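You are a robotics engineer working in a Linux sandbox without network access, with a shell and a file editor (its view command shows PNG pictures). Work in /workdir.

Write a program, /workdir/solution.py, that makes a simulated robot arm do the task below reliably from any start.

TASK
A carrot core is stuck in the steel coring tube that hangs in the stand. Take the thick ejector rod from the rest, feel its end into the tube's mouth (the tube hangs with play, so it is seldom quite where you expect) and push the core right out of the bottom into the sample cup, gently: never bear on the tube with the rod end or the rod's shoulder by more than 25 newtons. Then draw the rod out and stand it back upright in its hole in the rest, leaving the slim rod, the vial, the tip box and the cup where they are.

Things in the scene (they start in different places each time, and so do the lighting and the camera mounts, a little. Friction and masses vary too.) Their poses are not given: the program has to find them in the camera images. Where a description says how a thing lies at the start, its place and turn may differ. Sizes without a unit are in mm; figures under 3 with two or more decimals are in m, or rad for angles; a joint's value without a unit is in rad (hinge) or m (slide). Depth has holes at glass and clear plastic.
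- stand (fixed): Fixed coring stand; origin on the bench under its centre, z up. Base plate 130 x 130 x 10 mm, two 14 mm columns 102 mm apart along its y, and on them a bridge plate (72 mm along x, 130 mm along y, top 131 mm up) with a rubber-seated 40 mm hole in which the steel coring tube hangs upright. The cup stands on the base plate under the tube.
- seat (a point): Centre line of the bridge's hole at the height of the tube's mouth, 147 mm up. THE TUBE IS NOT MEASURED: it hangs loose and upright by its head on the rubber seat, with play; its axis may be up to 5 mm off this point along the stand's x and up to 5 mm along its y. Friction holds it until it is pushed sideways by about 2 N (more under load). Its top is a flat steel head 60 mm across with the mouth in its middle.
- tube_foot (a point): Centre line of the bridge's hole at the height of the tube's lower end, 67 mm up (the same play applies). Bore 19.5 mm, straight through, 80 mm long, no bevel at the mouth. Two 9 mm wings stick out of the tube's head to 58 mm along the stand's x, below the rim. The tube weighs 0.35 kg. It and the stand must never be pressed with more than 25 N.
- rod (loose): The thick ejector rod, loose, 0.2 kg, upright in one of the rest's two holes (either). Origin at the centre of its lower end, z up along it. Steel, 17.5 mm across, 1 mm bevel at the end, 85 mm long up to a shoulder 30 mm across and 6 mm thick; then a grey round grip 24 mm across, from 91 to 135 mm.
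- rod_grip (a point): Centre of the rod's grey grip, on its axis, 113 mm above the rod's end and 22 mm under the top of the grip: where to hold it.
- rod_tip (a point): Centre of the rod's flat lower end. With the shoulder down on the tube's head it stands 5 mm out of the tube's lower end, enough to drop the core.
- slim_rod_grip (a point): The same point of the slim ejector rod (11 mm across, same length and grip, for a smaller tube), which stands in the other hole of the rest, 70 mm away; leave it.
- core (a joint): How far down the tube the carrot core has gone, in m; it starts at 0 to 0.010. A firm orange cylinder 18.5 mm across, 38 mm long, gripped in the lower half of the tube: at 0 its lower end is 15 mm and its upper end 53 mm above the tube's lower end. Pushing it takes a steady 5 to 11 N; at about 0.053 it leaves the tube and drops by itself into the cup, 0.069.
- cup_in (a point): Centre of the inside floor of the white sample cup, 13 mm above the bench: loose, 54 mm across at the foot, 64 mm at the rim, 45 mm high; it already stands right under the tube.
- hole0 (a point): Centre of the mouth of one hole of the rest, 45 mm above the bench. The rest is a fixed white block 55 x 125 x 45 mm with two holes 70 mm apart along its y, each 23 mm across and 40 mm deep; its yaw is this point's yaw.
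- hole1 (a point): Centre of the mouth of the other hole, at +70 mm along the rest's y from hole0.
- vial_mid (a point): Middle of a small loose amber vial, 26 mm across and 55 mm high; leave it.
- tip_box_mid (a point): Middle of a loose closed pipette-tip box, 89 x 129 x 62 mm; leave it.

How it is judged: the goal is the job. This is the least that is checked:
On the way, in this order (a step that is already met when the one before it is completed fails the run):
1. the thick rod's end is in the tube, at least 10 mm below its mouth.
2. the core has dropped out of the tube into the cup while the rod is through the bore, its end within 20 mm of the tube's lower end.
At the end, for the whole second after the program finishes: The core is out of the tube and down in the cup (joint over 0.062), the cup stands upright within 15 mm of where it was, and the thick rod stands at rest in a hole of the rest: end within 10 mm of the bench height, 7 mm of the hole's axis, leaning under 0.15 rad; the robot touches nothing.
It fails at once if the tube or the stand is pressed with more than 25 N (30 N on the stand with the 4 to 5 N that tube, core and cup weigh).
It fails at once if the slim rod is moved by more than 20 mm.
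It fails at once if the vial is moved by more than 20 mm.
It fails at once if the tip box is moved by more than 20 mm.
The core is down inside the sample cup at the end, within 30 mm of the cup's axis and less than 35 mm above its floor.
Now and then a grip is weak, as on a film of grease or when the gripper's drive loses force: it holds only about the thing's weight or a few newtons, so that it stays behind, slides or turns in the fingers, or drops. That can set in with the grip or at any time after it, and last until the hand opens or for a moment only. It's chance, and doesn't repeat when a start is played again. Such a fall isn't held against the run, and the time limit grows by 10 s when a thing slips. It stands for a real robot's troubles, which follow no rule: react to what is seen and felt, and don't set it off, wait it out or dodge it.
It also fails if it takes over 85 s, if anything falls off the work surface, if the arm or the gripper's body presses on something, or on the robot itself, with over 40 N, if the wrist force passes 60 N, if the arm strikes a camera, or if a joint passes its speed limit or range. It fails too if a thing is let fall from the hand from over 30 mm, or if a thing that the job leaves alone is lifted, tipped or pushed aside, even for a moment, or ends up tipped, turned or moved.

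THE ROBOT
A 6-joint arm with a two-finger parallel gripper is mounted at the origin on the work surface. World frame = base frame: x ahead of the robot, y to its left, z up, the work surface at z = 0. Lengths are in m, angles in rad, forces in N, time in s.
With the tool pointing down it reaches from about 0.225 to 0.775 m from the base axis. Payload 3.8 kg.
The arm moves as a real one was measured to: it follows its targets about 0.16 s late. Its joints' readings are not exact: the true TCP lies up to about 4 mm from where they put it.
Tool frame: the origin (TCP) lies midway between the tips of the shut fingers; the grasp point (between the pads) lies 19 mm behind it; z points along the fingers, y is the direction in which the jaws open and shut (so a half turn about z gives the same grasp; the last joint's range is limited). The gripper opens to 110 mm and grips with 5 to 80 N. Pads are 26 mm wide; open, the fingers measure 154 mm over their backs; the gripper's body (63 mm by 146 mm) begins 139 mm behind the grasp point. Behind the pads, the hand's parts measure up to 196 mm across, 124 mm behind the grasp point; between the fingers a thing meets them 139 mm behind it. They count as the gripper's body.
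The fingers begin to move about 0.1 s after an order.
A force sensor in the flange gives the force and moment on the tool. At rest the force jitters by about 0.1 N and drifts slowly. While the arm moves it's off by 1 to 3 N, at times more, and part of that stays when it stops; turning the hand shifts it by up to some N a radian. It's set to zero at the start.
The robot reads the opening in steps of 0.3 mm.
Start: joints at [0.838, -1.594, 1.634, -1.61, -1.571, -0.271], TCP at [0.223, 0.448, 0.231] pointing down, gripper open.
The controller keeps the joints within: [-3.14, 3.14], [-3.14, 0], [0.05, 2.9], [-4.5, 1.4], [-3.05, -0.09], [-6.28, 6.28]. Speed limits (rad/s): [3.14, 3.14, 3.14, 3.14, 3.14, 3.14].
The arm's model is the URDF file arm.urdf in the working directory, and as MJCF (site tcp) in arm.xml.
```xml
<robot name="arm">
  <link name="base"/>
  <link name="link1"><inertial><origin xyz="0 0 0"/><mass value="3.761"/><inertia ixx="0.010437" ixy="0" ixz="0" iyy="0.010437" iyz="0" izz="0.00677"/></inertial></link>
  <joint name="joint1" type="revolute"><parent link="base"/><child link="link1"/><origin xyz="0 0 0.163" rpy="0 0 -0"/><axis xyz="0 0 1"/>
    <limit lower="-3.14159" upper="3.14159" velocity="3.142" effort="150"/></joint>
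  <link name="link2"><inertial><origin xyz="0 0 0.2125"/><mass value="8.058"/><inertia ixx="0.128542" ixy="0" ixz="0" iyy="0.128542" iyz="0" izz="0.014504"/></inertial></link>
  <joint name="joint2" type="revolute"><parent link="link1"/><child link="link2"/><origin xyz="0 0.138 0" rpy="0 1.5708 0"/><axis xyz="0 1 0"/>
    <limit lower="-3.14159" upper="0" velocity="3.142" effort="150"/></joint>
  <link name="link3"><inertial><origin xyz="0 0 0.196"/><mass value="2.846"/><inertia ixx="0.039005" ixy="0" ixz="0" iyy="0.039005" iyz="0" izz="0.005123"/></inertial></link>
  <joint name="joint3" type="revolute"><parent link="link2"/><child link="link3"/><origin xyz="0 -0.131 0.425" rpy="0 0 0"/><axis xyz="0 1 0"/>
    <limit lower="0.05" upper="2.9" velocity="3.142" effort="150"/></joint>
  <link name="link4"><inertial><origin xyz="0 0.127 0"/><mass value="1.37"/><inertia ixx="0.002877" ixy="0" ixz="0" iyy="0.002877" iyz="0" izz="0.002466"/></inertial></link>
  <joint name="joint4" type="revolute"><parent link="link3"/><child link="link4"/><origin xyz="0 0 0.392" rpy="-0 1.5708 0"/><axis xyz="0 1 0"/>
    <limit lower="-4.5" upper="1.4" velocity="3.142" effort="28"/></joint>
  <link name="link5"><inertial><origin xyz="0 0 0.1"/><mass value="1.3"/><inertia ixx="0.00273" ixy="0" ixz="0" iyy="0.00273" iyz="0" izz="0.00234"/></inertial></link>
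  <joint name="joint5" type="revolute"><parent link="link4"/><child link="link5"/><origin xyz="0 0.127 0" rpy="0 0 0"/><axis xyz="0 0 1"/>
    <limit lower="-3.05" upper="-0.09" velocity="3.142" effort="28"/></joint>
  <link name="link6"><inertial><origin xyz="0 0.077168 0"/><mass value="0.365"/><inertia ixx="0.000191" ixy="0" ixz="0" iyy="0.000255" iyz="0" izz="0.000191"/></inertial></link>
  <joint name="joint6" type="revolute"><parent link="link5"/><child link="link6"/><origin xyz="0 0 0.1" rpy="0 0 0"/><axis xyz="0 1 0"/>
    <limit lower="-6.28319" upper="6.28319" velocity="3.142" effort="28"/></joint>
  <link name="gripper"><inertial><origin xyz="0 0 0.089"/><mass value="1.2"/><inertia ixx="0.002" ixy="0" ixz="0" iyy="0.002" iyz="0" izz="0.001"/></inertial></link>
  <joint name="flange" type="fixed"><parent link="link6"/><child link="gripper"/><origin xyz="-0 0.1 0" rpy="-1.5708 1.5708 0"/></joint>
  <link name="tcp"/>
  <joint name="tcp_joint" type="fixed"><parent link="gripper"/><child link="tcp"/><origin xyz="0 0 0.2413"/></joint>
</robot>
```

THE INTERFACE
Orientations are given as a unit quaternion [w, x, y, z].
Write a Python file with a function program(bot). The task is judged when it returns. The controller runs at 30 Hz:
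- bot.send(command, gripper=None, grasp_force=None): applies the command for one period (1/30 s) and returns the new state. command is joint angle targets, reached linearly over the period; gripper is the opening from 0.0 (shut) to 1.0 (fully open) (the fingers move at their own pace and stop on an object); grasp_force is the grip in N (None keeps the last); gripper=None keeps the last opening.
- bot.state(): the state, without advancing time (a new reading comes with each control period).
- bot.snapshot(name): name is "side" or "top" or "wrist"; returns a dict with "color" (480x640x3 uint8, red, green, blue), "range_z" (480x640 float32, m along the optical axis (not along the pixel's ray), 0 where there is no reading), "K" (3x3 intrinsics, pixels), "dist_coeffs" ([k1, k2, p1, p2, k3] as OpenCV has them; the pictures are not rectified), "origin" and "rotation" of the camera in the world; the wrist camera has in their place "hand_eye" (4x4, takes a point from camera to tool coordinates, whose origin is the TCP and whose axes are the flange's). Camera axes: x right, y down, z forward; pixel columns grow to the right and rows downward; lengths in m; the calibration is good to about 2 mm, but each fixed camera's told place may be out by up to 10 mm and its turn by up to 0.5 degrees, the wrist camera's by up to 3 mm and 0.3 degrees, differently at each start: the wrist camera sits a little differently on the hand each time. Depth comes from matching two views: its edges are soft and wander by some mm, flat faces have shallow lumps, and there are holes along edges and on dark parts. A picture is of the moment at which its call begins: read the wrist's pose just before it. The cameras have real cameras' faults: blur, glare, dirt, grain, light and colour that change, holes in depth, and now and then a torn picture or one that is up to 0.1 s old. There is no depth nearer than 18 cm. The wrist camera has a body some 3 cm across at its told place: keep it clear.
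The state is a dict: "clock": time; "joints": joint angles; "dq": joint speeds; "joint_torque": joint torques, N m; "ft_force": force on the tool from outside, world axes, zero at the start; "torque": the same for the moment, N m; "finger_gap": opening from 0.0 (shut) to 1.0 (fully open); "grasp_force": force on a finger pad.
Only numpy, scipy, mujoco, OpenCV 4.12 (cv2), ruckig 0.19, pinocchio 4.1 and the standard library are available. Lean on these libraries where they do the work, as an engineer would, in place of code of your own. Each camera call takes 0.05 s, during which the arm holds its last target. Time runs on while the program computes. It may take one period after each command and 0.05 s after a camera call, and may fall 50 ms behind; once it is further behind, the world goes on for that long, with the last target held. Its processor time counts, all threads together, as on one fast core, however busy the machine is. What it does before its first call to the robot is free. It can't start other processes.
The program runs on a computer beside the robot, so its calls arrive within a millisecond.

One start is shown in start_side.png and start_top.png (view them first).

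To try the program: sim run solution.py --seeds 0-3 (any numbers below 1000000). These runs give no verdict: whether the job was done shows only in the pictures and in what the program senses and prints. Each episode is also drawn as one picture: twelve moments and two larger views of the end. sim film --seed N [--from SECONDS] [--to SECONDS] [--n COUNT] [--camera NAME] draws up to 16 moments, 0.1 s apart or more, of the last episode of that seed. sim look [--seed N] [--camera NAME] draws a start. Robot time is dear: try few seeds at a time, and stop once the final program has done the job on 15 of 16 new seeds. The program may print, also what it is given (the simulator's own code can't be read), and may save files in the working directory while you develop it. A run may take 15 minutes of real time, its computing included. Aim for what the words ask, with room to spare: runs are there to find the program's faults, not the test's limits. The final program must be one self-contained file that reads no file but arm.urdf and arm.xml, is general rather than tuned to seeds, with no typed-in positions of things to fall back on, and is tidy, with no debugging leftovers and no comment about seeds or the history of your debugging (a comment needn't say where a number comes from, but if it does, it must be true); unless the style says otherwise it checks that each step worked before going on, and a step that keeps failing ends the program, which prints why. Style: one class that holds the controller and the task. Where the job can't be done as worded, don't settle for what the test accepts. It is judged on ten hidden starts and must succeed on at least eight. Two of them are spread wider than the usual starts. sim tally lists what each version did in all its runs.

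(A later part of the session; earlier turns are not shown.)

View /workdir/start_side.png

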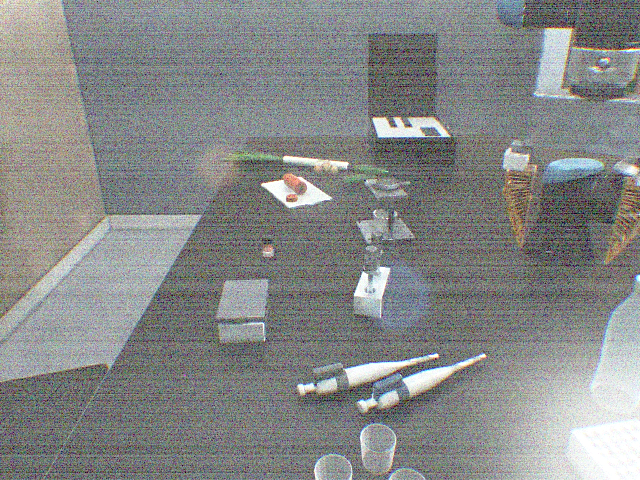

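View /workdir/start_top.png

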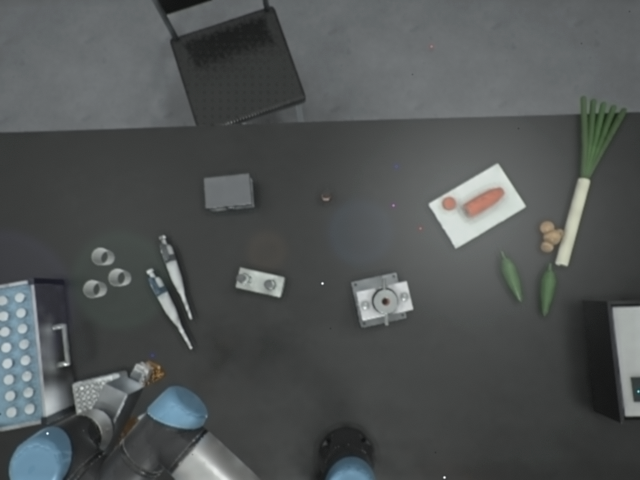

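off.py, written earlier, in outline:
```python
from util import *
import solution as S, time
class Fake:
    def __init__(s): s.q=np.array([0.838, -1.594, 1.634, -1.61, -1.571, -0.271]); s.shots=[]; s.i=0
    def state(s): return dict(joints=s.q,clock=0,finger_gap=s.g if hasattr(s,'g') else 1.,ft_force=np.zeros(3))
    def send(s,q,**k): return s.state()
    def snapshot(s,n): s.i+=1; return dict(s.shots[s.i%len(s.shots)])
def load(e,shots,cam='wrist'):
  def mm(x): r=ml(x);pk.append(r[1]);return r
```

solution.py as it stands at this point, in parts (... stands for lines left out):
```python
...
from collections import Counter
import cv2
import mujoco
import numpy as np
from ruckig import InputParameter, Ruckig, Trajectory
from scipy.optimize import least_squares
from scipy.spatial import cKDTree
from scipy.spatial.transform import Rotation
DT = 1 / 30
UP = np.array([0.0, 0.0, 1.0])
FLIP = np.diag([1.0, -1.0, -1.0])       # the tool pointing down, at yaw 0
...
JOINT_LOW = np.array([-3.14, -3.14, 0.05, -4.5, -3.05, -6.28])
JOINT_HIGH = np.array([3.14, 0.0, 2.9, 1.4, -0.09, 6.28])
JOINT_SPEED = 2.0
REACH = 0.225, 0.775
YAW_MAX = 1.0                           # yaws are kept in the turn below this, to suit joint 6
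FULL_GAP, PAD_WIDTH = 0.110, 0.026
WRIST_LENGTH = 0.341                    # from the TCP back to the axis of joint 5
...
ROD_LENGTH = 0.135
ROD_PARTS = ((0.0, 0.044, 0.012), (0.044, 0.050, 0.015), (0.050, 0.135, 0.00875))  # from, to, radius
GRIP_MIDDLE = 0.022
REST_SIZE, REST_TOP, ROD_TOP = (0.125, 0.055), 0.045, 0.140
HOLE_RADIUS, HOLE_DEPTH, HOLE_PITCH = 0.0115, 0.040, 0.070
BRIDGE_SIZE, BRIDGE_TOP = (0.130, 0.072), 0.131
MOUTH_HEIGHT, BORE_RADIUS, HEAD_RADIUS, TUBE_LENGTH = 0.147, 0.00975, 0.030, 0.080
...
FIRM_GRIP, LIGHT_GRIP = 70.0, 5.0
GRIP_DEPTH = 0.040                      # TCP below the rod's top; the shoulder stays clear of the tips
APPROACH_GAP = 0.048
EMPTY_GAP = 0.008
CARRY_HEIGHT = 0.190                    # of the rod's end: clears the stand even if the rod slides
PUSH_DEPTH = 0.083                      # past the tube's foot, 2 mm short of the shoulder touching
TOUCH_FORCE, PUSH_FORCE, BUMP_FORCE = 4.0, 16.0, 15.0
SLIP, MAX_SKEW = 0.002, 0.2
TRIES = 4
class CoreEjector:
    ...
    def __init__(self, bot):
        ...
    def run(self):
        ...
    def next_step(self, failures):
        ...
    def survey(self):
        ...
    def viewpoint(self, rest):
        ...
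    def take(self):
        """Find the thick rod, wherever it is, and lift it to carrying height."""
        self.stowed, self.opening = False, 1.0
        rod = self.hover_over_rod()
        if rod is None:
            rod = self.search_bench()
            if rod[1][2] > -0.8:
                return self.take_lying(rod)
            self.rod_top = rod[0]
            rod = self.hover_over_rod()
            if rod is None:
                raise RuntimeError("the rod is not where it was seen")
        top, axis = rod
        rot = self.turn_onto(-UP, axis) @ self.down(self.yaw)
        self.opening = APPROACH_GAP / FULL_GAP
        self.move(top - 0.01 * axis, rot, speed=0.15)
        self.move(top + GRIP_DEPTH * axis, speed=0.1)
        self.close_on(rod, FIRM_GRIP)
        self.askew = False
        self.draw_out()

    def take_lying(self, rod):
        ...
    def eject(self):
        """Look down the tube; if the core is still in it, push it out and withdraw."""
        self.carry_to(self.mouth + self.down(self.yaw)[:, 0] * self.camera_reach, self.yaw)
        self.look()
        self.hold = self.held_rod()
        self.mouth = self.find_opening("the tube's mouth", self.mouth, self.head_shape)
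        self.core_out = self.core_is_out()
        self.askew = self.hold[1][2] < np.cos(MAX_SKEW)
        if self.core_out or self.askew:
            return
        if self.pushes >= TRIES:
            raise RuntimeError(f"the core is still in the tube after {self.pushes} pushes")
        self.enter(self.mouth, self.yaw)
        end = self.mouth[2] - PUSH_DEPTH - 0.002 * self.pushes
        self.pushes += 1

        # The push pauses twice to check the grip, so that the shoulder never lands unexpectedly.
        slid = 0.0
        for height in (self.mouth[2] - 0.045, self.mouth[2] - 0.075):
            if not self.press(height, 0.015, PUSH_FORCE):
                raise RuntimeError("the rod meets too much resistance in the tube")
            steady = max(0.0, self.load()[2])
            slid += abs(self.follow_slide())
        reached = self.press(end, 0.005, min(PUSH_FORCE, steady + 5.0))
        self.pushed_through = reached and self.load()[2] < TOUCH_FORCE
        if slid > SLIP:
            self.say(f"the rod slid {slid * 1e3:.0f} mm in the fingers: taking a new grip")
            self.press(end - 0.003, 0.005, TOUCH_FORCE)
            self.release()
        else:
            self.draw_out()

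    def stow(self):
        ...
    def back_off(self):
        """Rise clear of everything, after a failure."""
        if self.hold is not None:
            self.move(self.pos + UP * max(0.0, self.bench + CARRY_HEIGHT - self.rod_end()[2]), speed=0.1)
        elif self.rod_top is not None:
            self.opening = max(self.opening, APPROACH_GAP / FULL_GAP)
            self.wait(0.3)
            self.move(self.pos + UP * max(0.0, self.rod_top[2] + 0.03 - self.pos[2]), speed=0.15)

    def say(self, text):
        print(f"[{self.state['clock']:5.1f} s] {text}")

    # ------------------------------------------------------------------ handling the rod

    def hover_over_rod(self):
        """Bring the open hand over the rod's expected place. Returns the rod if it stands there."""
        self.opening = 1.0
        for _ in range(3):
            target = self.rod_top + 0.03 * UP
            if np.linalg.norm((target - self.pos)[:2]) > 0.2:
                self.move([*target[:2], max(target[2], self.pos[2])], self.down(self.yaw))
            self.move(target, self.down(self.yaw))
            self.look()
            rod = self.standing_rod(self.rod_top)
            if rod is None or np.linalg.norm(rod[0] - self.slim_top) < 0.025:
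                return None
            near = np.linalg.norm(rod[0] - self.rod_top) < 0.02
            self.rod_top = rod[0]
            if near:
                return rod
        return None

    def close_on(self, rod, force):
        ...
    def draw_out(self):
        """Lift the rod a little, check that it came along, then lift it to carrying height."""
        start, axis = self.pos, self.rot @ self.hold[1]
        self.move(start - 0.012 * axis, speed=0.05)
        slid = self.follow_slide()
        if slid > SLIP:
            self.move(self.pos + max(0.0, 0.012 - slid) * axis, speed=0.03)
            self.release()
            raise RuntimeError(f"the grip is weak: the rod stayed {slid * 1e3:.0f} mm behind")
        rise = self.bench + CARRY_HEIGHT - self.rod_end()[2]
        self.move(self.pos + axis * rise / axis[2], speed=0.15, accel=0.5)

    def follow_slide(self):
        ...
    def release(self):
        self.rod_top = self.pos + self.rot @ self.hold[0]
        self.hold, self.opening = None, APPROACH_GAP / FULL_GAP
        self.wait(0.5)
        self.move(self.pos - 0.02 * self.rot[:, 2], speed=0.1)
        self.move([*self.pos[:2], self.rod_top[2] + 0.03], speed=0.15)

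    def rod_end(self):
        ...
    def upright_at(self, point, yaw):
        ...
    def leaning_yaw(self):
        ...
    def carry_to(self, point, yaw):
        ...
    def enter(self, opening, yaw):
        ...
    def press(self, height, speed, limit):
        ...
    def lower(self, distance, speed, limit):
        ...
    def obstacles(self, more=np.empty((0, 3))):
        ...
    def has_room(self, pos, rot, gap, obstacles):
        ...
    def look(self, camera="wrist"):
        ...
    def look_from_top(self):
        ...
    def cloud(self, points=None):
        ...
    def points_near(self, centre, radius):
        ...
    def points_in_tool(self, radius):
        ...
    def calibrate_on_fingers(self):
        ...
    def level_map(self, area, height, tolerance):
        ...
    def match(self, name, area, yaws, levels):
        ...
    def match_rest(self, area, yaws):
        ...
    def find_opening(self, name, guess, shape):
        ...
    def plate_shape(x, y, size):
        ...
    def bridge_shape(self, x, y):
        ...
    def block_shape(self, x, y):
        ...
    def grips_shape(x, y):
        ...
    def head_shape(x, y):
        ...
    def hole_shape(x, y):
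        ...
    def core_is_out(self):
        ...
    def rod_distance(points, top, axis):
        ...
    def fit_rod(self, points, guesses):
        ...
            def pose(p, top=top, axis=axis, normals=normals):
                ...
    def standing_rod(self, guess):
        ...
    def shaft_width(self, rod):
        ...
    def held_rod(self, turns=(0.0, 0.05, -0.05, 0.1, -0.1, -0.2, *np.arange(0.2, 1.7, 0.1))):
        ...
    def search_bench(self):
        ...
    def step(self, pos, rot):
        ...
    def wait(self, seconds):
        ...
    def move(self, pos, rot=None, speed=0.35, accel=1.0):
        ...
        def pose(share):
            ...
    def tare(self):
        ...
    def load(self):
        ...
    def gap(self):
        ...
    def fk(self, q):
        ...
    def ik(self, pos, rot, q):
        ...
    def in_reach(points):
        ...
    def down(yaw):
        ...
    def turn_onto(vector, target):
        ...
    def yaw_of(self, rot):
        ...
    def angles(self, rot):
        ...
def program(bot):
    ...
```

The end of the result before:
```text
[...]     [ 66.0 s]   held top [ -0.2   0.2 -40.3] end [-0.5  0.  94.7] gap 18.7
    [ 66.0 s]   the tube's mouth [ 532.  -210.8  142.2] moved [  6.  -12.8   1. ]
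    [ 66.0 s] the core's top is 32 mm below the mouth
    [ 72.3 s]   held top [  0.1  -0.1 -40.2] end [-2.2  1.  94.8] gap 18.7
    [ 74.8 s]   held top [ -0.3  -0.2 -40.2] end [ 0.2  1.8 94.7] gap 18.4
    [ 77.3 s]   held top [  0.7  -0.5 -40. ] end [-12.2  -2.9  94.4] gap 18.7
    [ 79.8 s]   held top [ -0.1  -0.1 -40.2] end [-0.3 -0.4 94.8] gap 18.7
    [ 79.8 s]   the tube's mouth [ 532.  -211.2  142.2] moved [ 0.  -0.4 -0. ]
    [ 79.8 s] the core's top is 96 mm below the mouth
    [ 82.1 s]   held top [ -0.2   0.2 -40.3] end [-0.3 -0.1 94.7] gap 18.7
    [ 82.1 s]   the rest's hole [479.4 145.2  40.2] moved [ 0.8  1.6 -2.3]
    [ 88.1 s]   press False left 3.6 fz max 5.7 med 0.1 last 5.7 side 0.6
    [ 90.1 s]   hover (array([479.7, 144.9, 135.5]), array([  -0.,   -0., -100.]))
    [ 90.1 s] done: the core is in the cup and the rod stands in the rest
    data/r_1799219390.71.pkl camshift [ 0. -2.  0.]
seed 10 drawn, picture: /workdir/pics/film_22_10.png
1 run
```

```bash
cd /workdir; sim film --seed 10 --from 10.8 --to 28 --n 16 --camera wrist; sim film --seed 5 --from 34 --to 56 --n 16 --camera side; python - <<'E'
import pickle,numpy as np
L,_=pickle.load(open('data/r_1799219390.71.pkl','rb'));np.set_printoptions(precision=3,suppress=True,linewidth=150)
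for l in L[(L[:,0]>23.5)&(L[:,0]<26.6)][::3]: print(l[[0,3,4,5,6,10,11]])
E
```

```text
picture: /workdir/pics/part_1_10.png
picture: /workdir/pics/part_2_5.png
[23.525  0.019  4.415  0.871  0.326  0.436  0.   ]
[23.625  0.014  4.813  0.502  0.566  0.436  0.   ]
[23.725  0.01   4.994  0.741 -0.35   0.436  0.   ]
[23.825  0.01   4.681  0.415 -0.713  0.436  0.   ]
[23.925  0.01   4.645  0.625 -0.007  0.436  0.   ]
[24.025  0.01   4.482  0.632  0.059  0.436  0.   ]
[24.125  0.01   4.709  0.405 -0.061  0.436  0.   ]
[24.225  0.01   4.874  0.473  0.262  0.436  0.   ]
[24.325  0.009  4.976  0.6    0.374  0.436  0.   ]
[24.425  0.008  4.76   0.713  0.492  0.436  0.   ]
[24.525  0.006  4.622  0.325  0.313  0.436  0.   ]
[24.625  0.005  4.843  0.444  0.788  0.436  0.   ]
[24.725  0.003  4.843  0.545  0.438  0.436  0.   ]
[24.825  0.002  4.952  0.364  0.56   0.436  0.   ]
[24.925  0.     5.075  0.75   0.454  0.436  0.   ]
[25.025 -0.001  4.976  0.445  0.207  0.436  0.   ]
[25.125 -0.002  4.984  0.805 -0.228  0.436  0.   ]
[25.225 -0.002  4.725  0.545  0.225  0.436  0.   ]
[25.325 -0.002  4.488  0.691  1.005  0.436  0.444]
[25.425 -0.002  4.884  0.552  1.326  0.309  0.526]
[25.525 -0.002  5.102  0.782  1.379  0.203  5.564]
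[25.625 -0.002  4.767  0.683  1.015  0.203  5.573]
[25.725 -0.002  4.942  0.485  0.998  0.203  5.291]
[25.825 -0.002  4.971  0.173  0.522  0.203  5.294]
[25.925 -0.001  4.993  0.472  0.648  0.203  5.292]
[26.025  0.004  5.061  0.456 -0.542  0.203  5.   ]
[26.125  0.014  5.143  0.363 -1.355  0.203  5.   ]
[26.225  0.024  4.481  0.731 -1.541  0.203  5.   ]
[26.325  0.034  4.737 -0.197  1.535  0.177  4.959]
[26.525  0.04   5.166  0.465  0.792  0.005  0.   ]
```

View /workdir/pics/part_1_10.png

View /workdir/pics/part_2_5.png

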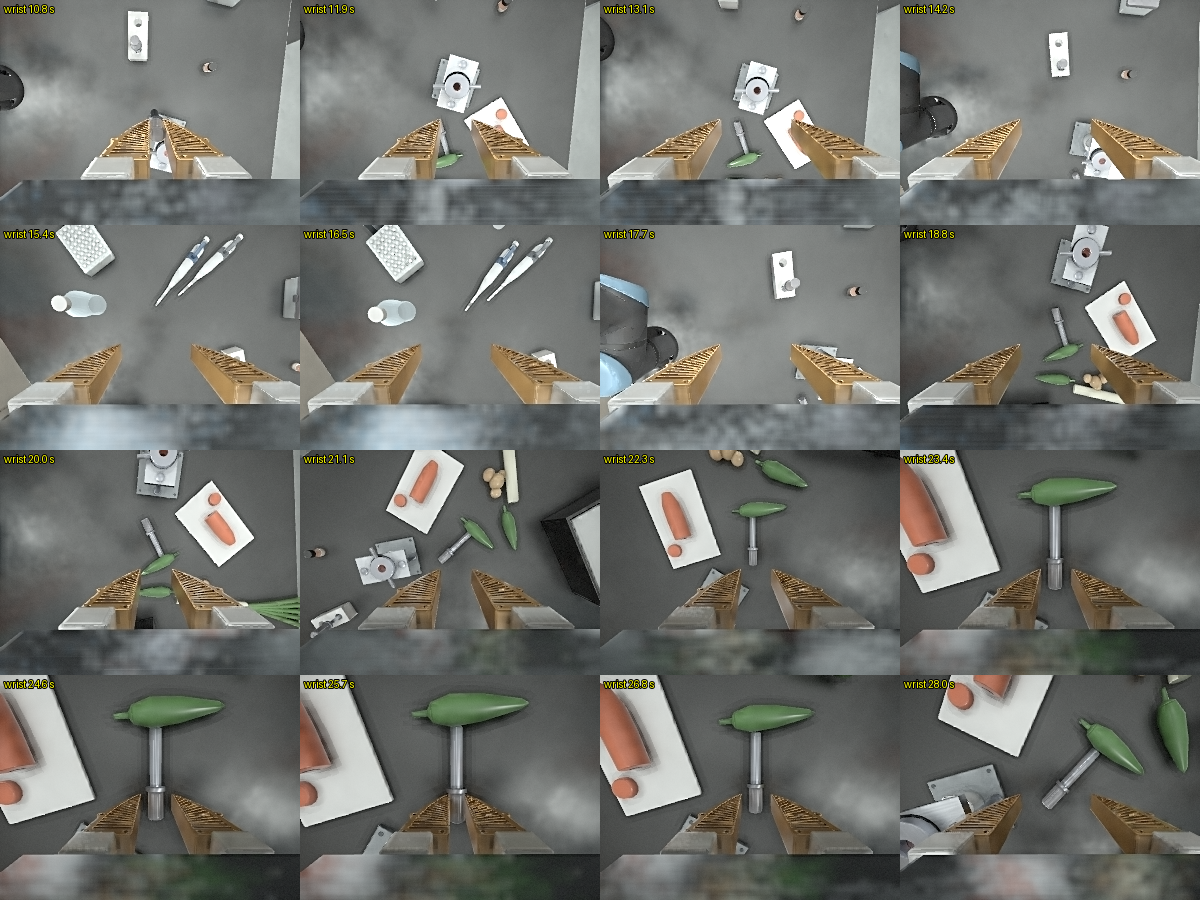

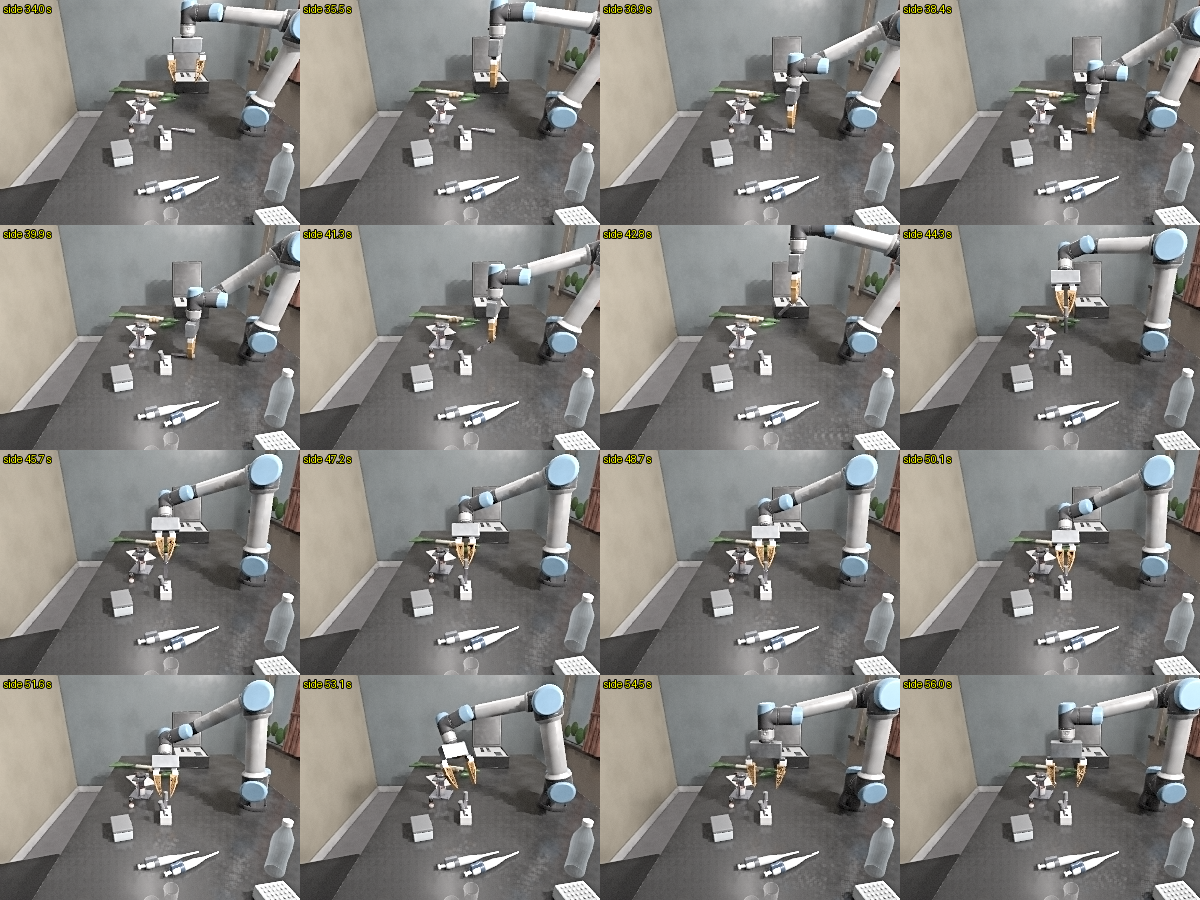

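```bash
cd /workdir; rm data/f_*; python - <<'E'
s=open('solution.py').read()
def rep(a,b):
    global s
    assert s.count(a)==1,(a,s.count(a)); s=s.replace(a,b)
rep("self.move(self.pos + UP * max(0.0, self.rod_top[2] + 0.03 - self.pos[2]), speed=0.15)","self.move([*self.pos[:2], max(self.pos[2], self.hover_height())], speed=0.15)")
rep("target = self.rod_top + 0.03 * UP","target = np.array([*self.rod_top[:2], self.hover_height()])")
rep("self.move([*self.pos[:2], self.rod_top[2] + 0.03], speed=0.15)","self.move([*self.pos[:2], self.hover_height()], speed=0.15)")
rep('''    def hover_over_rod(self):''','''    def hover_height(self):
        """A height at which the empty hand clears the rods and the stand."""
        return max(self.rod_top[2], self.bench + ROD_TOP) + 0.03

    def hover_over_rod(self):''')
rep('''            near = np.linalg.norm(rod[0] - self.rod_top) < 0.02
            self.rod_top = rod[0]
            if near:
''','''            self.rod_top = rod[0]
            if np.linalg.norm(rod[0] - self.pos) < 0.05:
''')
rep('''        if slid > SLIP:
            self.move(self.pos + max(0.0, 0.012 - slid) * axis, speed=0.03)
            self.release()
            raise RuntimeError(f"the grip is weak: the rod stayed {slid * 1e3:.0f} mm behind")
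''','''        force = self.state["grasp_force"]
        if slid > SLIP or force < FIRM_GRIP / 2:
            self.move(self.pos + max(0.0, 0.012 - slid) * axis, speed=0.03)
            self.release()
            raise RuntimeError(f"the grip is weak ({force:.0f} N; the rod slid {slid * 1e3:.0f} mm)")
''')
open('solution.py','w').write(s)
E
python - <<'E'
from off import *
e=S.CoreEjector(Fake())
for z in(.1,.17,.245,.265,.285,.325):
    q=e.q
    for r in np.arange(.4,.9,.005):
        try:q=e.ik(np.array([r,0,z]),e.down(-1.57),q)
        except RuntimeError:print(z,r,q);break
E
```

```text
0.1 0.8800000000000004 [-0.1537 -0.4348  0.1787 -1.3147 -1.5708 -1.7253]
0.17 0.8500000000000004 [-0.1593 -0.5412  0.2049 -1.2345 -1.5708 -1.7308]
0.245 0.8100000000000004 [-0.1672 -0.6463  0.2052 -1.1297 -1.5708 -1.7388]
0.265 0.8000000000000004 [-0.1694 -0.6462  0.1478 -1.0724 -1.5708 -1.741 ]
0.285 0.7850000000000004 [-0.1727 -0.6979  0.1913 -1.0642 -1.5708 -1.7442]
0.325 0.7600000000000003 [-0.1784 -0.6955  0.0654 -0.9407 -1.5708 -1.75  ]
```

```bash
cd /workdir; python - <<'E'
s=open('solution.py').read()
def rep(a,b):
    global s
    assert s.count(a)==1,(a,s.count(a)); s=s.replace(a,b)
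rep('''        self.carry_to(self.mouth + self.down(self.yaw)[:, 0] * self.camera_reach, self.yaw)
''','''        yaw = np.arctan2(self.mouth[1], self.mouth[0]) - np.pi / 2      # looking then needs no extra reach
        self.carry_to(self.mouth + self.down(yaw)[:, 0] * self.camera_reach, yaw)
''')
rep("self.enter(self.mouth, self.yaw)","self.enter(self.mouth, yaw)")
open('solution.py','w').write(s)
E
cat solution.py
```

```text
"""Push a carrot core out of a coring tube with the thick ejector rod, then put the rod back.

The top camera finds the stand and the rest roughly. The wrist camera's depth then measures both
the rod in the hand and the opening it has to enter, so that the errors of the camera's mount and
of the arm largely cancel. The last millimetres are done by feel.

A rod's pose is a pair (top, axis): the centre of the top of its grip, and the unit vector from
there to its end. Units are m, rad, N and s.
"""
from collections import Counter

import cv2
import mujoco
import numpy as np
from ruckig import InputParameter, Ruckig, Trajectory
from scipy.optimize import least_squares
from scipy.spatial import cKDTree
from scipy.spatial.transform import Rotation

DT = 1 / 30
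UP = np.array([0.0, 0.0, 1.0])
FLIP = np.diag([1.0, -1.0, -1.0])       # the tool pointing down, at yaw 0

# The robot
JOINT_LOW = np.array([-3.14, -3.14, 0.05, -4.5, -3.05, -6.28])
JOINT_HIGH = np.array([3.14, 0.0, 2.9, 1.4, -0.09, 6.28])
JOINT_SPEED = 2.0
REACH = 0.225, 0.775
YAW_MAX = 1.0                           # yaws are kept in the turn below this, to suit joint 6
FULL_GAP, PAD_WIDTH = 0.110, 0.026
WRIST_LENGTH = 0.341                    # from the TCP back to the axis of joint 5

# The things
ROD_LENGTH = 0.135
ROD_PARTS = ((0.0, 0.044, 0.012), (0.044, 0.050, 0.015), (0.050, 0.135, 0.00875))  # from, to, radius
GRIP_MIDDLE = 0.022
REST_SIZE, REST_TOP, ROD_TOP = (0.125, 0.055), 0.045, 0.140
HOLE_RADIUS, HOLE_DEPTH, HOLE_PITCH = 0.0115, 0.040, 0.070
BRIDGE_SIZE, BRIDGE_TOP = (0.130, 0.072), 0.131
MOUTH_HEIGHT, BORE_RADIUS, HEAD_RADIUS, TUBE_LENGTH = 0.147, 0.00975, 0.030, 0.080

# The job
FIRM_GRIP, LIGHT_GRIP = 70.0, 5.0
GRIP_DEPTH = 0.040                      # TCP below the rod's top; the shoulder stays clear of the tips
APPROACH_GAP = 0.048
EMPTY_GAP = 0.008
CARRY_HEIGHT = 0.190                    # of the rod's end: clears the stand even if the rod slides
PUSH_DEPTH = 0.083                      # past the tube's foot, 2 mm short of the shoulder touching
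TOUCH_FORCE, PUSH_FORCE, BUMP_FORCE = 4.0, 16.0, 15.0
SLIP, MAX_SKEW = 0.002, 0.2
TRIES = 4


class CoreEjector:
    """The arm's controller, its perception and the task. A failed step raises RuntimeError."""

    def __init__(self, bot):
        self.bot = bot
        self.model = mujoco.MjModel.from_xml_path("arm.xml")
        self.data = mujoco.MjData(self.model)
        self.state = bot.state()
        self.q = np.array(self.state["joints"])
        self.pos, self.rot = self.fk(self.q)        # the commanded pose
        self.home = self.pos + 0.05 * UP, self.rot
        self.opening, self.grip_force = 1.0, FIRM_GRIP
        self.force_zero = np.zeros(3)

        self.rays = {}                  # per camera, each pixel's ray
        self.view = None                # the last picture, with its camera's pose and its points
        self.camera_shift = np.zeros(3)  # correction to the wrist camera's told place
        self.camera_reach = None        # how far it sits behind the TCP along the tool's x
        self.scenery = None             # the top camera's points at the start
        self.top_shift = np.zeros(3)    # from the top camera's coordinates to the arm's

        self.bench = 0.0                # height of the bench as the wrist camera sees it
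        self.yaw = None                 # of the hand, with the jaws across the rest
        self.mouth = self.hole = self.slim_top = None
        self.rod_top = None             # where to look for the thick rod when it is not held
        self.hold = None                # the rod's pose in the tool frame while it is held
        self.askew = False              # held too crookedly to push with: to be stood up and retaken
        self.viewings = self.pushes = 0
        self.pushed_through = self.core_out = self.stowed = False

    # ------------------------------------------------------------------ the task

    def run(self):
        failures, failed = Counter(), False
        while step := self.next_step(failures):
            try:
                if failed:
                    failed = False
                    self.back_off()
                step()
            except RuntimeError as why:
                failures[step] += 1
                failed = True
                self.say(f"{step.__name__} failed: {why}")
                if failures[step] >= TRIES and step != self.eject:
                    self.say(f"giving up: {step.__name__} keeps failing")
                    return
        if self.core_out:
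            self.say("done: the core is in the cup and the rod stands in the rest")
        else:
            self.say("giving up: eject keeps failing; the rod is back in the rest")

    def next_step(self, failures):
        to_eject = not self.core_out and failures[self.eject] < TRIES
        if self.hole is None:
            return self.survey
        if self.hold is None:
            return None if self.stowed and not to_eject else self.take
        return self.eject if to_eject and not self.askew else self.stow

    def survey(self):
        """Find the stand and the rest, and tell the thick rod from the slim one."""
        self.look_from_top()
        self.scenery = self.view["points"]
        yaws = np.arange(0, np.pi, np.pi / 16)
        area = np.zeros(3), REACH[1], 0.004
        stand, _ = self.match("the stand", area, yaws, [(BRIDGE_TOP + 0.005, 0.022, self.bridge_shape)])
        seen_rest, yaw = self.match_rest(area, yaws)
        self.yaw = yaw + np.pi * round((self.yaw_of(self.home[1]) - yaw) / np.pi)
        self.look()
        self.calibrate_on_fingers()

        self.move(*self.home)
        self.move(*self.viewpoint(seen_rest))
        self.look()
        rest, yaw = self.match_rest((seen_rest, 0.12, 0.002), self.yaw + np.arange(-0.2, 0.21, 0.04))
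        half_pitch = HOLE_PITCH / 2 * self.down(yaw)[:, 0]
        rods = [self.standing_rod(rest + sign * half_pitch) for sign in (1, -1)]
        if None in rods:
            raise RuntimeError("the two rods are not both seen in the rest")
        widths = [self.shaft_width(rod) for rod in rods]
        if not (abs(widths[0] - widths[1]) > 0.003 and min(widths) < 0.0135 < max(widths)):
            raise RuntimeError(f"the shafts cannot be told apart (widths {np.round(widths, 4)})")
        thick, slim = rods if widths[0] > widths[1] else rods[::-1]
        self.say(f"shafts measure {max(widths) * 1e3:.1f} and {min(widths) * 1e3:.1f} mm")

        self.bench = thick[0][2] - ROD_TOP
        self.top_shift = rest - seen_rest + self.bench * UP
        self.yaw, self.rod_top, self.slim_top = yaw, thick[0], slim[0]
        self.mouth = stand + self.top_shift + MOUTH_HEIGHT * UP
        self.hole = thick[0] + (ROD_TOP - REST_TOP) * thick[1]

    def viewpoint(self, rest):
        """A pose for a slanting view of both rods' shafts; each call gives a different one."""
        poses = []
        for turn in (0.0, 0.4, -0.4, 0.8, -0.8):
            along, across, _ = self.down(self.yaw + turn).T
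            for side in (across, -across):
                rot = Rotation.from_rotvec(0.4 * np.cross(UP, side)).as_matrix() @ self.down(self.yaw + turn)
                pos = rest + 0.19 * side + self.camera_reach * along + 0.195 * UP
                if self.has_room(pos, rot, FULL_GAP, self.obstacles()):
                    wrist_radius = np.linalg.norm((pos - WRIST_LENGTH * rot[:, 2])[:2])
                    poses.append((abs(wrist_radius - 0.45) + 0.1 * abs(turn), pos, rot))
        if not poses:
            raise RuntimeError("there is no place from which to view the rods")
        poses.sort(key=lambda pose: pose[0])
        self.viewings += 1
        return poses[(self.viewings - 1) % len(poses)][1:]

    def take(self):
        """Find the thick rod, wherever it is, and lift it to carrying height."""
        self.stowed, self.opening = False, 1.0
        rod = self.hover_over_rod()
        if rod is None:
            rod = self.search_bench()
            if rod[1][2] > -0.8:
                return self.take_lying(rod)
            self.rod_top = rod[0]
            rod = self.hover_over_rod()
            if rod is None:
                raise RuntimeError("the rod is not where it was seen")
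        top, axis = rod
        rot = self.turn_onto(-UP, axis) @ self.down(self.yaw)
        self.opening = APPROACH_GAP / FULL_GAP
        self.move(top - 0.01 * axis, rot, speed=0.15)
        self.move(top + GRIP_DEPTH * axis, speed=0.1)
        self.close_on(rod, FIRM_GRIP)
        self.askew = False
        self.draw_out()

    def take_lying(self, rod):
        """Pick up a fallen rod by its grip, lightly at first so that its end swings down."""
        top, axis = rod
        points = self.cloud()
        obstacles = self.obstacles(points[self.rod_distance(points, top, axis) > 0.012][::8])
        for lean in (0.5, 0.25, 0.0, -0.2):
            rot = self.down(np.arctan2(-axis[1], -axis[0])) @ Rotation.from_rotvec([0, -lean, 0]).as_matrix()
            pos = top + GRIP_MIDDLE * axis + 0.015 * rot[:, 2]
            lowest = self.bench + 0.004 + PAD_WIDTH / 2 * abs(np.sin(lean))
            pos -= rot[:, 2] * max(0.0, lowest - pos[2]) / np.cos(lean)
            if self.has_room(pos, rot, APPROACH_GAP, obstacles):
                break
        else:
            raise RuntimeError("there is no room for the hand at the fallen rod")
        self.opening = APPROACH_GAP / FULL_GAP
        self.move([*pos[:2], self.pos[2]], rot)
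        self.move(pos + 0.04 * UP, speed=0.25)
        self.move(pos + 0.012 * UP, speed=0.05)
        self.tare()
        self.lower(0.012, 0.015, TOUCH_FORCE)
        self.close_on(rod, LIGHT_GRIP)
        self.askew = True
        self.move(self.pos + 0.1 * UP, speed=0.1)
        self.grip_force = FIRM_GRIP
        self.move([*pos[:2], CARRY_HEIGHT + ROD_LENGTH], speed=0.25, accel=0.7)
        self.look()
        self.hold = self.held_rod()

    def eject(self):
        """Look down the tube; if the core is still in it, push it out and withdraw."""
        yaw = np.arctan2(self.mouth[1], self.mouth[0]) - np.pi / 2      # looking then needs no extra reach
        self.carry_to(self.mouth + self.down(yaw)[:, 0] * self.camera_reach, yaw)
        self.look()
        self.hold = self.held_rod()
        self.mouth = self.find_opening("the tube's mouth", self.mouth, self.head_shape)
        self.core_out = self.core_is_out()
        self.askew = self.hold[1][2] < np.cos(MAX_SKEW)
        if self.core_out or self.askew:
            return
        if self.pushes >= TRIES:
            raise RuntimeError(f"the core is still in the tube after {self.pushes} pushes")
        self.enter(self.mouth, yaw)
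        end = self.mouth[2] - PUSH_DEPTH - 0.002 * self.pushes
        self.pushes += 1

        # The push pauses twice to check the grip, so that the shoulder never lands unexpectedly.
        slid = 0.0
        for height in (self.mouth[2] - 0.045, self.mouth[2] - 0.075):
            if not self.press(height, 0.015, PUSH_FORCE):
                raise RuntimeError("the rod meets too much resistance in the tube")
            steady = max(0.0, self.load()[2])
            slid += abs(self.follow_slide())
        reached = self.press(end, 0.005, min(PUSH_FORCE, steady + 5.0))
        self.pushed_through = reached and self.load()[2] < TOUCH_FORCE
        if slid > SLIP:
            self.say(f"the rod slid {slid * 1e3:.0f} mm in the fingers: taking a new grip")
            self.press(end - 0.003, 0.005, TOUCH_FORCE)
            self.release()
        else:
            self.draw_out()

    def stow(self):
        """Stand the rod in its hole, let go and check that it stands."""
        yaw = self.yaw if self.hold[1][2] > np.cos(MAX_SKEW) else self.leaning_yaw()
        self.carry_to(self.hole, yaw)
        self.look()
        self.hold = self.held_rod()
        self.hole = self.find_opening("the rest's hole", self.hole, self.hole_shape)
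        self.enter(self.hole, yaw)
        floor = self.hole[2] - HOLE_DEPTH
        if self.press(floor + 0.004, 0.02, TOUCH_FORCE + 1):
            self.press(floor - 0.003, 0.006, TOUCH_FORCE - 1)
        if self.rod_end()[2] > floor + 0.008:
            raise RuntimeError("the rod sticks in the hole")
        self.release()
        rod = self.hover_over_rod()
        if rod is None:
            raise RuntimeError("the rod is not seen in the rest")
        end = rod[0] + ROD_LENGTH * rod[1]
        if np.linalg.norm((end - self.hole)[:2]) > 0.012 or end[2] > floor + 0.006 or rod[1][2] > -np.cos(0.12):
            raise RuntimeError("the rod does not stand properly in the rest")
        self.stowed = True

    def back_off(self):
        """Rise clear of everything, after a failure."""
        if self.hold is not None:
            self.move(self.pos + UP * max(0.0, self.bench + CARRY_HEIGHT - self.rod_end()[2]), speed=0.1)
        elif self.rod_top is not None:
            self.opening = max(self.opening, APPROACH_GAP / FULL_GAP)
            self.wait(0.3)
            self.move([*self.pos[:2], max(self.pos[2], self.hover_height())], speed=0.15)

    def say(self, text):
        print(f"[{self.state['clock']:5.1f} s] {text}")

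    # ------------------------------------------------------------------ handling the rod

    def hover_height(self):
        """A height at which the empty hand clears the rods and the stand."""
        return max(self.rod_top[2], self.bench + ROD_TOP) + 0.03

    def hover_over_rod(self):
        """Bring the open hand over the rod's expected place. Returns the rod if it stands there."""
        self.opening = 1.0
        for _ in range(3):
            target = np.array([*self.rod_top[:2], self.hover_height()])
            if np.linalg.norm((target - self.pos)[:2]) > 0.2:
                self.move([*target[:2], max(target[2], self.pos[2])], self.down(self.yaw))
            self.move(target, self.down(self.yaw))
            self.look()
            rod = self.standing_rod(self.rod_top)
            if rod is None or np.linalg.norm(rod[0] - self.slim_top) < 0.025:
                return None
            self.rod_top = rod[0]
            if np.linalg.norm(rod[0] - self.pos) < 0.05:
                return rod
        return None

    def close_on(self, rod, force):
        self.wait(0.2)
        self.opening, self.grip_force = 0.0, force
        self.wait(0.6)
        if not EMPTY_GAP < self.gap() < 0.027:
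            self.opening = APPROACH_GAP / FULL_GAP
            raise RuntimeError(f"the fingers closed to {self.gap() * 1e3:.0f} mm, not on the grip")
        self.hold = (rod[0] - self.pos) @ self.rot, rod[1] @ self.rot

    def draw_out(self):
        """Lift the rod a little, check that it came along, then lift it to carrying height."""
        start, axis = self.pos, self.rot @ self.hold[1]
        self.move(start - 0.012 * axis, speed=0.05)
        slid = self.follow_slide()
        force = self.state["grasp_force"]
        if slid > SLIP or force < FIRM_GRIP / 2:
< truncated lines 318-474 >
... 2) < 0.008)
        left, right = y[pads & (y > 0)], y[pads & (y < 0)]
        if min(len(left), len(right)) > 20:
            self.camera_shift[1] -= (np.median(left) + np.median(right)) / 2

    def level_map(self, area, height, tolerance):
        """A map of the level at this height: 1 on a surface there, -1 over lower things, 0 if unseen."""
        centre, half, cell = area
        view, size = self.view, 2 * round(half / cell) + 1
        drop = height - view["eye"][2]
        principal = (view["eye"][:2] - centre[:2]) / cell + size // 2
        plan = np.array([[drop / cell, 0, principal[0]], [0, drop / cell, principal[1]], [0, 0, 1]])
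        maps = cv2.initUndistortRectifyMap(view["K"], view["dist_coeffs"], view["axes"], plan,
                                           (size, size), cv2.CV_32FC1)
        above = view["points"][..., 2] - np.float32(height)
        labels = (abs(above) <= tolerance).astype(np.float32) - (above < -tolerance)
        return cv2.remap(labels, *maps, cv2.INTER_LINEAR)

    def match(self, name, area, yaws, levels):
        """Place and yaw of the thing whose outlines best fit the view.

        Each level is (height, tolerance, shape); shape(x, y) gives the masks of the thing's surface
        at that height and of the free space beside it.
        """
        centre, half, cell = area
        maps = [self.level_map(area, height, tolerance) for height, tolerance, _ in levels]
        ticks = np.arange(-round(half / cell), round(half / cell) + 1) * cell
        reachable = self.in_reach(np.dstack(np.meshgrid(ticks + centre[0], ticks + centre[1])))
        u, v = np.meshgrid(*[ticks[abs(ticks) < min(0.09, 0.6 * half + 0.02)]] * 2)
        best = -1.0, None, None
        for yaw in yaws:
            x, y = u * np.cos(yaw) + v * np.sin(yaw), v * np.cos(yaw) - u * np.sin(yaw)
            score = 0
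            for level, (_, _, shape) in zip(maps, levels):
                solid, free = shape(x, y)
                kernel = (solid / solid.sum() - free / free.sum()) / (2 * len(levels))
                score = score + cv2.filter2D(level, -1, kernel.astype(np.float32), borderType=cv2.BORDER_CONSTANT)
            _, peak, _, (i, j) = cv2.minMaxLoc(cv2.GaussianBlur(score, (0, 0), 1.5) * reachable)
            if peak > best[0]:
                best = peak, np.array([centre[0] + ticks[i], centre[1] + ticks[j], 0.0]), yaw
        if best[0] < 0.42:
            raise RuntimeError(f"{name} is not found (best match {best[0]:.2f})")
        return best[1:]

    def match_rest(self, area, yaws):
        return self.match("the rest", area, yaws, [(REST_TOP, 0.012, self.block_shape),
                                                   (ROD_TOP - 0.01, 0.025, self.grips_shape)])

    def find_opening(self, name, guess, shape):
        """Centre of a round opening in a flat face near the guess."""
        heights = self.points_near(guess, 0.035)[:, 2]
        heights = heights[abs(heights - guess[2]) < 0.008]
        if len(heights) < 100:
            raise RuntimeError(f"{name} is not in view")
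        height = np.median(heights)
        centre, _ = self.match(name, (guess, 0.05, 0.0004), [0.0], [(height, 0.002, shape)])
        if np.linalg.norm((centre - guess)[:2]) > 0.025:
            raise RuntimeError(f"{name} is not where it was expected")
        return centre + height * UP

    @staticmethod
    def plate_shape(x, y, size):
        outside = np.maximum(abs(x) - size[0] / 2, abs(y) - size[1] / 2)
        return outside < 0, (outside > 0.003) & (outside < 0.015)

    def bridge_shape(self, x, y):
        return self.plate_shape(x, y, BRIDGE_SIZE)

    def block_shape(self, x, y):
        return self.plate_shape(x, y, REST_SIZE)

    @staticmethod
    def grips_shape(x, y):
        r = np.hypot(abs(x) - HOLE_PITCH / 2, y)
        return r < 0.011, (r > 0.016) & (r < 0.03)

    @staticmethod
    def head_shape(x, y):
        r = np.hypot(x, y)
        free = (r < BORE_RADIUS) | ((r > HEAD_RADIUS) & (r < HEAD_RADIUS + 0.003))
        return (r > BORE_RADIUS) & (r < HEAD_RADIUS), free

    @staticmethod
    def hole_shape(x, y):
        r = np.hypot(x, y)
        return (r > HOLE_RADIUS) & (r < HOLE_RADIUS + 0.007), r < HOLE_RADIUS

    def core_is_out(self):
        """Whether what is seen down the bore lies below the tube; without depth, go by the push."""
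        heights = self.points_near(self.mouth, 0.005)[:, 2]
        if len(heights) < 10:
            return self.pushed_through
        depth = self.mouth[2] - np.median(heights)
        self.say(f"the core's top is {depth * 1e3:.0f} mm below the mouth")
        return depth > TUBE_LENGTH + 0.008

    @staticmethod
    def rod_distance(points, top, axis):
        """Signed distance of each point from the thick rod's surface."""
        offset = points - top
        along = offset @ axis
        radial = np.sqrt(np.maximum(np.einsum("ij,ij->i", offset, offset) - along ** 2, 0))
        distance = np.inf
        for start, stop, radius in ROD_PARTS:
            a, r = abs(along - (start + stop) / 2) - (stop - start) / 2, radial - radius
            part = np.hypot(np.maximum(a, 0), np.maximum(r, 0)) + np.minimum(np.maximum(a, r), 0)
            distance = np.minimum(distance, part)
        return distance

    def fit_rod(self, points, guesses):
        """The rod's pose that fits the points, starting from the best guess; None if it fits badly."""
        sample = points[::len(points) // 300 + 1]
        top, axis = min(guesses, key=lambda g: np.minimum(abs(self.rod_distance(sample, *g)), 0.004).sum())
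        for margin, noise in ((0.008, 0.002), (0.003, 0.0005)):
            near = points[abs(self.rod_distance(points, top, axis)) < margin]
            if len(near) < 100:
                return None
            near = near[::len(near) // 800 + 1]
            normals = np.linalg.svd(axis[None])[2][1:]

            def pose(p, top=top, axis=axis, normals=normals):
                turned = axis + p[3:] @ normals / ROD_LENGTH
                return top + p[:3], turned / np.linalg.norm(turned)

            fit = least_squares(lambda p: self.rod_distance(near, *pose(p)), np.zeros(5),
                                loss="cauchy", f_scale=noise, x_scale=0.002, max_nfev=15)
            top, axis = pose(fit.x)
        distance = abs(self.rod_distance(points, top, axis))
        return (top, axis) if np.sum(distance < 0.0015) > 0.6 * np.sum(distance < 0.006) else None

    def standing_rod(self, guess):
        """The rod standing near the guess, or None."""
        pos, rot = self.view["tool"]
        points = self.points_near(guess, 0.032)
        points = points[(points - pos) @ rot[:, 2] > 0.008]
        if len(points) < 200:
            return None
        height = np.sort(points[:, 2])[-60]
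        if height < 0.11:
            return None
        top = points[abs(points[:, 2] - height) < 0.003].mean(axis=0)
        rod = self.fit_rod(points[points[:, 2] > height - 0.048], [(top, -UP)])
        if rod is not None and rod[1][2] < -np.cos(0.04):      # a lean this small is measuring error
            return rod[0], -UP
        return rod

    def shaft_width(self, rod):
        """Width of a rod's shaft between the rest and the shoulder, across the line of sight."""
        top, axis = rod
        sight = np.cross(axis, np.cross(top - self.view["eye"], axis))
        sight /= np.linalg.norm(sight)
        offset = self.points_near(top, 0.025) - top
        shaft = offset[(abs(offset @ axis - 0.082) < 0.009) & (offset @ sight < 0.002)]
        if len(shaft) < 20:
            return np.nan
        return np.ptp(np.percentile(shaft @ np.cross(axis, sight), [5, 95])) / 0.9

    def held_rod(self, turns=(0.0, 0.05, -0.05, 0.1, -0.1, -0.2, *np.arange(0.2, 1.7, 0.1))):
        """The rod's pose in the tool frame, allowing for its having slid or turned in the fingers."""
        points = self.points_in_tool(0.15)
        jaw = np.where(points[:, 2] < 0.004, self.gap() / 2 - 0.002, 0.016)
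        points = points[(abs(points[:, 1]) < jaw) & (np.linalg.norm(points, axis=1) < 0.14)]
        top, axis = self.hold
        pivot = top + GRIP_MIDDLE * axis
        axes = Rotation.from_rotvec(np.outer(turns, [0, 1, 0])).apply(axis)
        rod = self.fit_rod(points, [(pivot + (slide - GRIP_MIDDLE) * turned, turned)
                                    for turned in axes for slide in np.arange(-0.005, 0.04, 0.005)])
        if rod is None:
            raise RuntimeError("the rod is not seen properly in the hand")
        return rod

    def search_bench(self):
        """Find a fallen rod as the new thing in the top view, and measure it from close by."""
        self.look_from_top()
        points = self.view["points"]
        before = cv2.dilate(cv2.medianBlur(np.nan_to_num(self.scenery[..., 2]), 3), np.ones((3, 3)))
        heights = cv2.medianBlur(np.nan_to_num(points[..., 2]), 3)
        new = (heights > before + 0.009) & (heights < 0.19) & (heights > 0.008) & self.in_reach(points)
        new = cv2.morphologyEx(new.astype(np.uint8), cv2.MORPH_OPEN, np.ones((3, 3)))
        count, labels, stats, _ = cv2.connectedComponentsWithStats(new)
        if count < 2:
            raise RuntimeError("the rod is not found within reach")
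        blob = points[labels == 1 + np.argmax(stats[1:, cv2.CC_STAT_AREA])] + self.top_shift
        centre = np.nanmean(blob, axis=0)

        spot = centre + self.down(self.yaw)[:, 0] * self.camera_reach
        self.move([*spot[:2], self.pos[2]], self.down(self.yaw))
        self.look()
        rod = self.standing_rod(centre)
        if rod is None:
            points = self.points_near(centre, 0.12)
            points = points[(points[:, 2] > self.bench + 0.006) & (points[:, 2] < 0.19)]
            body = points[cKDTree(self.cloud(blob)).query(points)[0] < 0.02]
            if len(body) < 100:
                raise RuntimeError("the fallen rod is not seen from close by")
            middle = body.mean(axis=0) - 0.008 * UP
            line = np.linalg.svd(body - body.mean(axis=0), full_matrices=False)[2][0]
            rod = self.fit_rod(points, [(middle - back * axis, axis) for axis in (line, -line)
                                        for back in np.arange(0.015, 0.1, 0.004)])
        if rod is None or np.linalg.norm(rod[0] - self.slim_top) < 0.025:
            raise RuntimeError("what is new on the bench does not look like the rod")
        self.say(f"found the rod at x = {rod[0][0]:.3f}, y = {rod[0][1]:.3f}")
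        return rod

    # ------------------------------------------------------------------ the controller

    def step(self, pos, rot):
        """Command a tool pose for one period, and notice if the rod has left the fingers."""
        self.q = self.ik(pos, rot, self.q)
        self.pos, self.rot = pos, rot
        self.state = self.bot.send(self.q, gripper=self.opening, grasp_force=self.grip_force)
        if self.hold is not None and self.gap() < EMPTY_GAP:
            self.rod_top, self.hold = self.fk(self.state["joints"])[0], None
            raise RuntimeError("the rod has slipped out of the fingers")

    def wait(self, seconds):
        for _ in range(round(seconds / DT)):
            self.step(self.pos, self.rot)

    def move(self, pos, rot=None, speed=0.35, accel=1.0):
        """Move the TCP in a straight line, with limited jerk; stop and give way on a bump."""
        start, travel = self.pos, np.asarray(pos) - self.pos
        angles = self.angles(self.rot)
        turn = self.angles(self.rot if rot is None else rot) - angles
        length = max(np.linalg.norm(travel), 0.2 * np.linalg.norm(turn))
        if length < 1e-4:
            return

        def pose(share):
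            yaw, *tilt = angles + share * turn
            return start + share * travel, self.down(yaw) @ Rotation.from_rotvec([*tilt, 0]).as_matrix()

        pieces = int(length / 0.03) + 1
        path = [self.q]
        for share in np.arange(1, pieces + 1) / pieces:
            path.append(self.ik(*pose(share), path[-1]))
        speed = min(speed, JOINT_SPEED * length / pieces / abs(np.diff(path, axis=0)).max())

        goal, profile = InputParameter(1), Trajectory(1)
        goal.current_position, goal.target_position = [0.0], [length]
        goal.max_velocity, goal.max_acceleration, goal.max_jerk = [speed], [accel], [8 * accel]
        Ruckig(1).calculate(goal, profile)
        force = np.array(self.state["ft_force"])
        for tick in range(1, int(profile.duration / DT) + 2):
            self.step(*pose(profile.at_time(min(tick * DT, profile.duration))[0][0] / length))
            if np.linalg.norm(self.state["ft_force"] - force) > BUMP_FORCE:
                self.step(*self.fk(self.state["joints"]))
                raise RuntimeError("the hand bumped into something")

    def tare(self):
        self.wait(0.3)
        readings = []
        for _ in range(5):
            self.wait(DT)
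            readings.append(self.state["ft_force"])
        self.force_zero = np.mean(readings, axis=0)

    def load(self):
        return self.state["ft_force"] - self.force_zero

    def gap(self):
        return self.state["finger_gap"] * FULL_GAP

    def fk(self, q):
        self.data.qpos[:] = q
        mujoco.mj_kinematics(self.model, self.data)
        site = self.data.site("tcp")
        return site.xpos.copy(), site.xmat.reshape(3, 3).copy()

    def ik(self, pos, rot, q):
        jacobian = np.zeros((6, 6))
        for _ in range(40):
            at, facing = self.fk(q)
            error = np.r_[pos - at, Rotation.from_matrix(rot @ facing.T).as_rotvec()]
            if abs(error).max() < 1e-6:
                if np.all(q > JOINT_LOW) and np.all(q < JOINT_HIGH):
                    return q
                break
            mujoco.mj_comPos(self.model, self.data)
            mujoco.mj_jacSite(self.model, self.data, jacobian[:3], jacobian[3:], self.data.site("tcp").id)
            change = np.linalg.solve(jacobian.T @ jacobian + 1e-6 * np.eye(6), jacobian.T @ error)
            q = q + change / max(1.0, abs(change).max() / 0.3)
        raise RuntimeError(f"the arm cannot reach {np.round(pos, 3)}")

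    @staticmethod
    def in_reach(points):
        radius = np.hypot(points[..., 0], points[..., 1])
        return (radius > REACH[0]) & (radius < REACH[1])

    @staticmethod
    def down(yaw):
        return Rotation.from_rotvec(yaw * UP).as_matrix() @ FLIP

    @staticmethod
    def turn_onto(vector, target):
        return Rotation.align_vectors([target], [vector])[0].as_matrix()

    def yaw_of(self, rot):
        level = self.turn_onto(rot[:, 2], -UP) @ rot
        return YAW_MAX - (YAW_MAX - np.arctan2(level[1, 0], level[0, 0])) % (2 * np.pi)

    def angles(self, rot):
        """An orientation as a yaw and the two parts of its tilt from pointing down."""
        yaw = self.yaw_of(rot)
        return np.r_[yaw, Rotation.from_matrix(self.down(yaw).T @ rot).as_rotvec()[:2]]


def program(bot):
    CoreEjector(bot).run()
```

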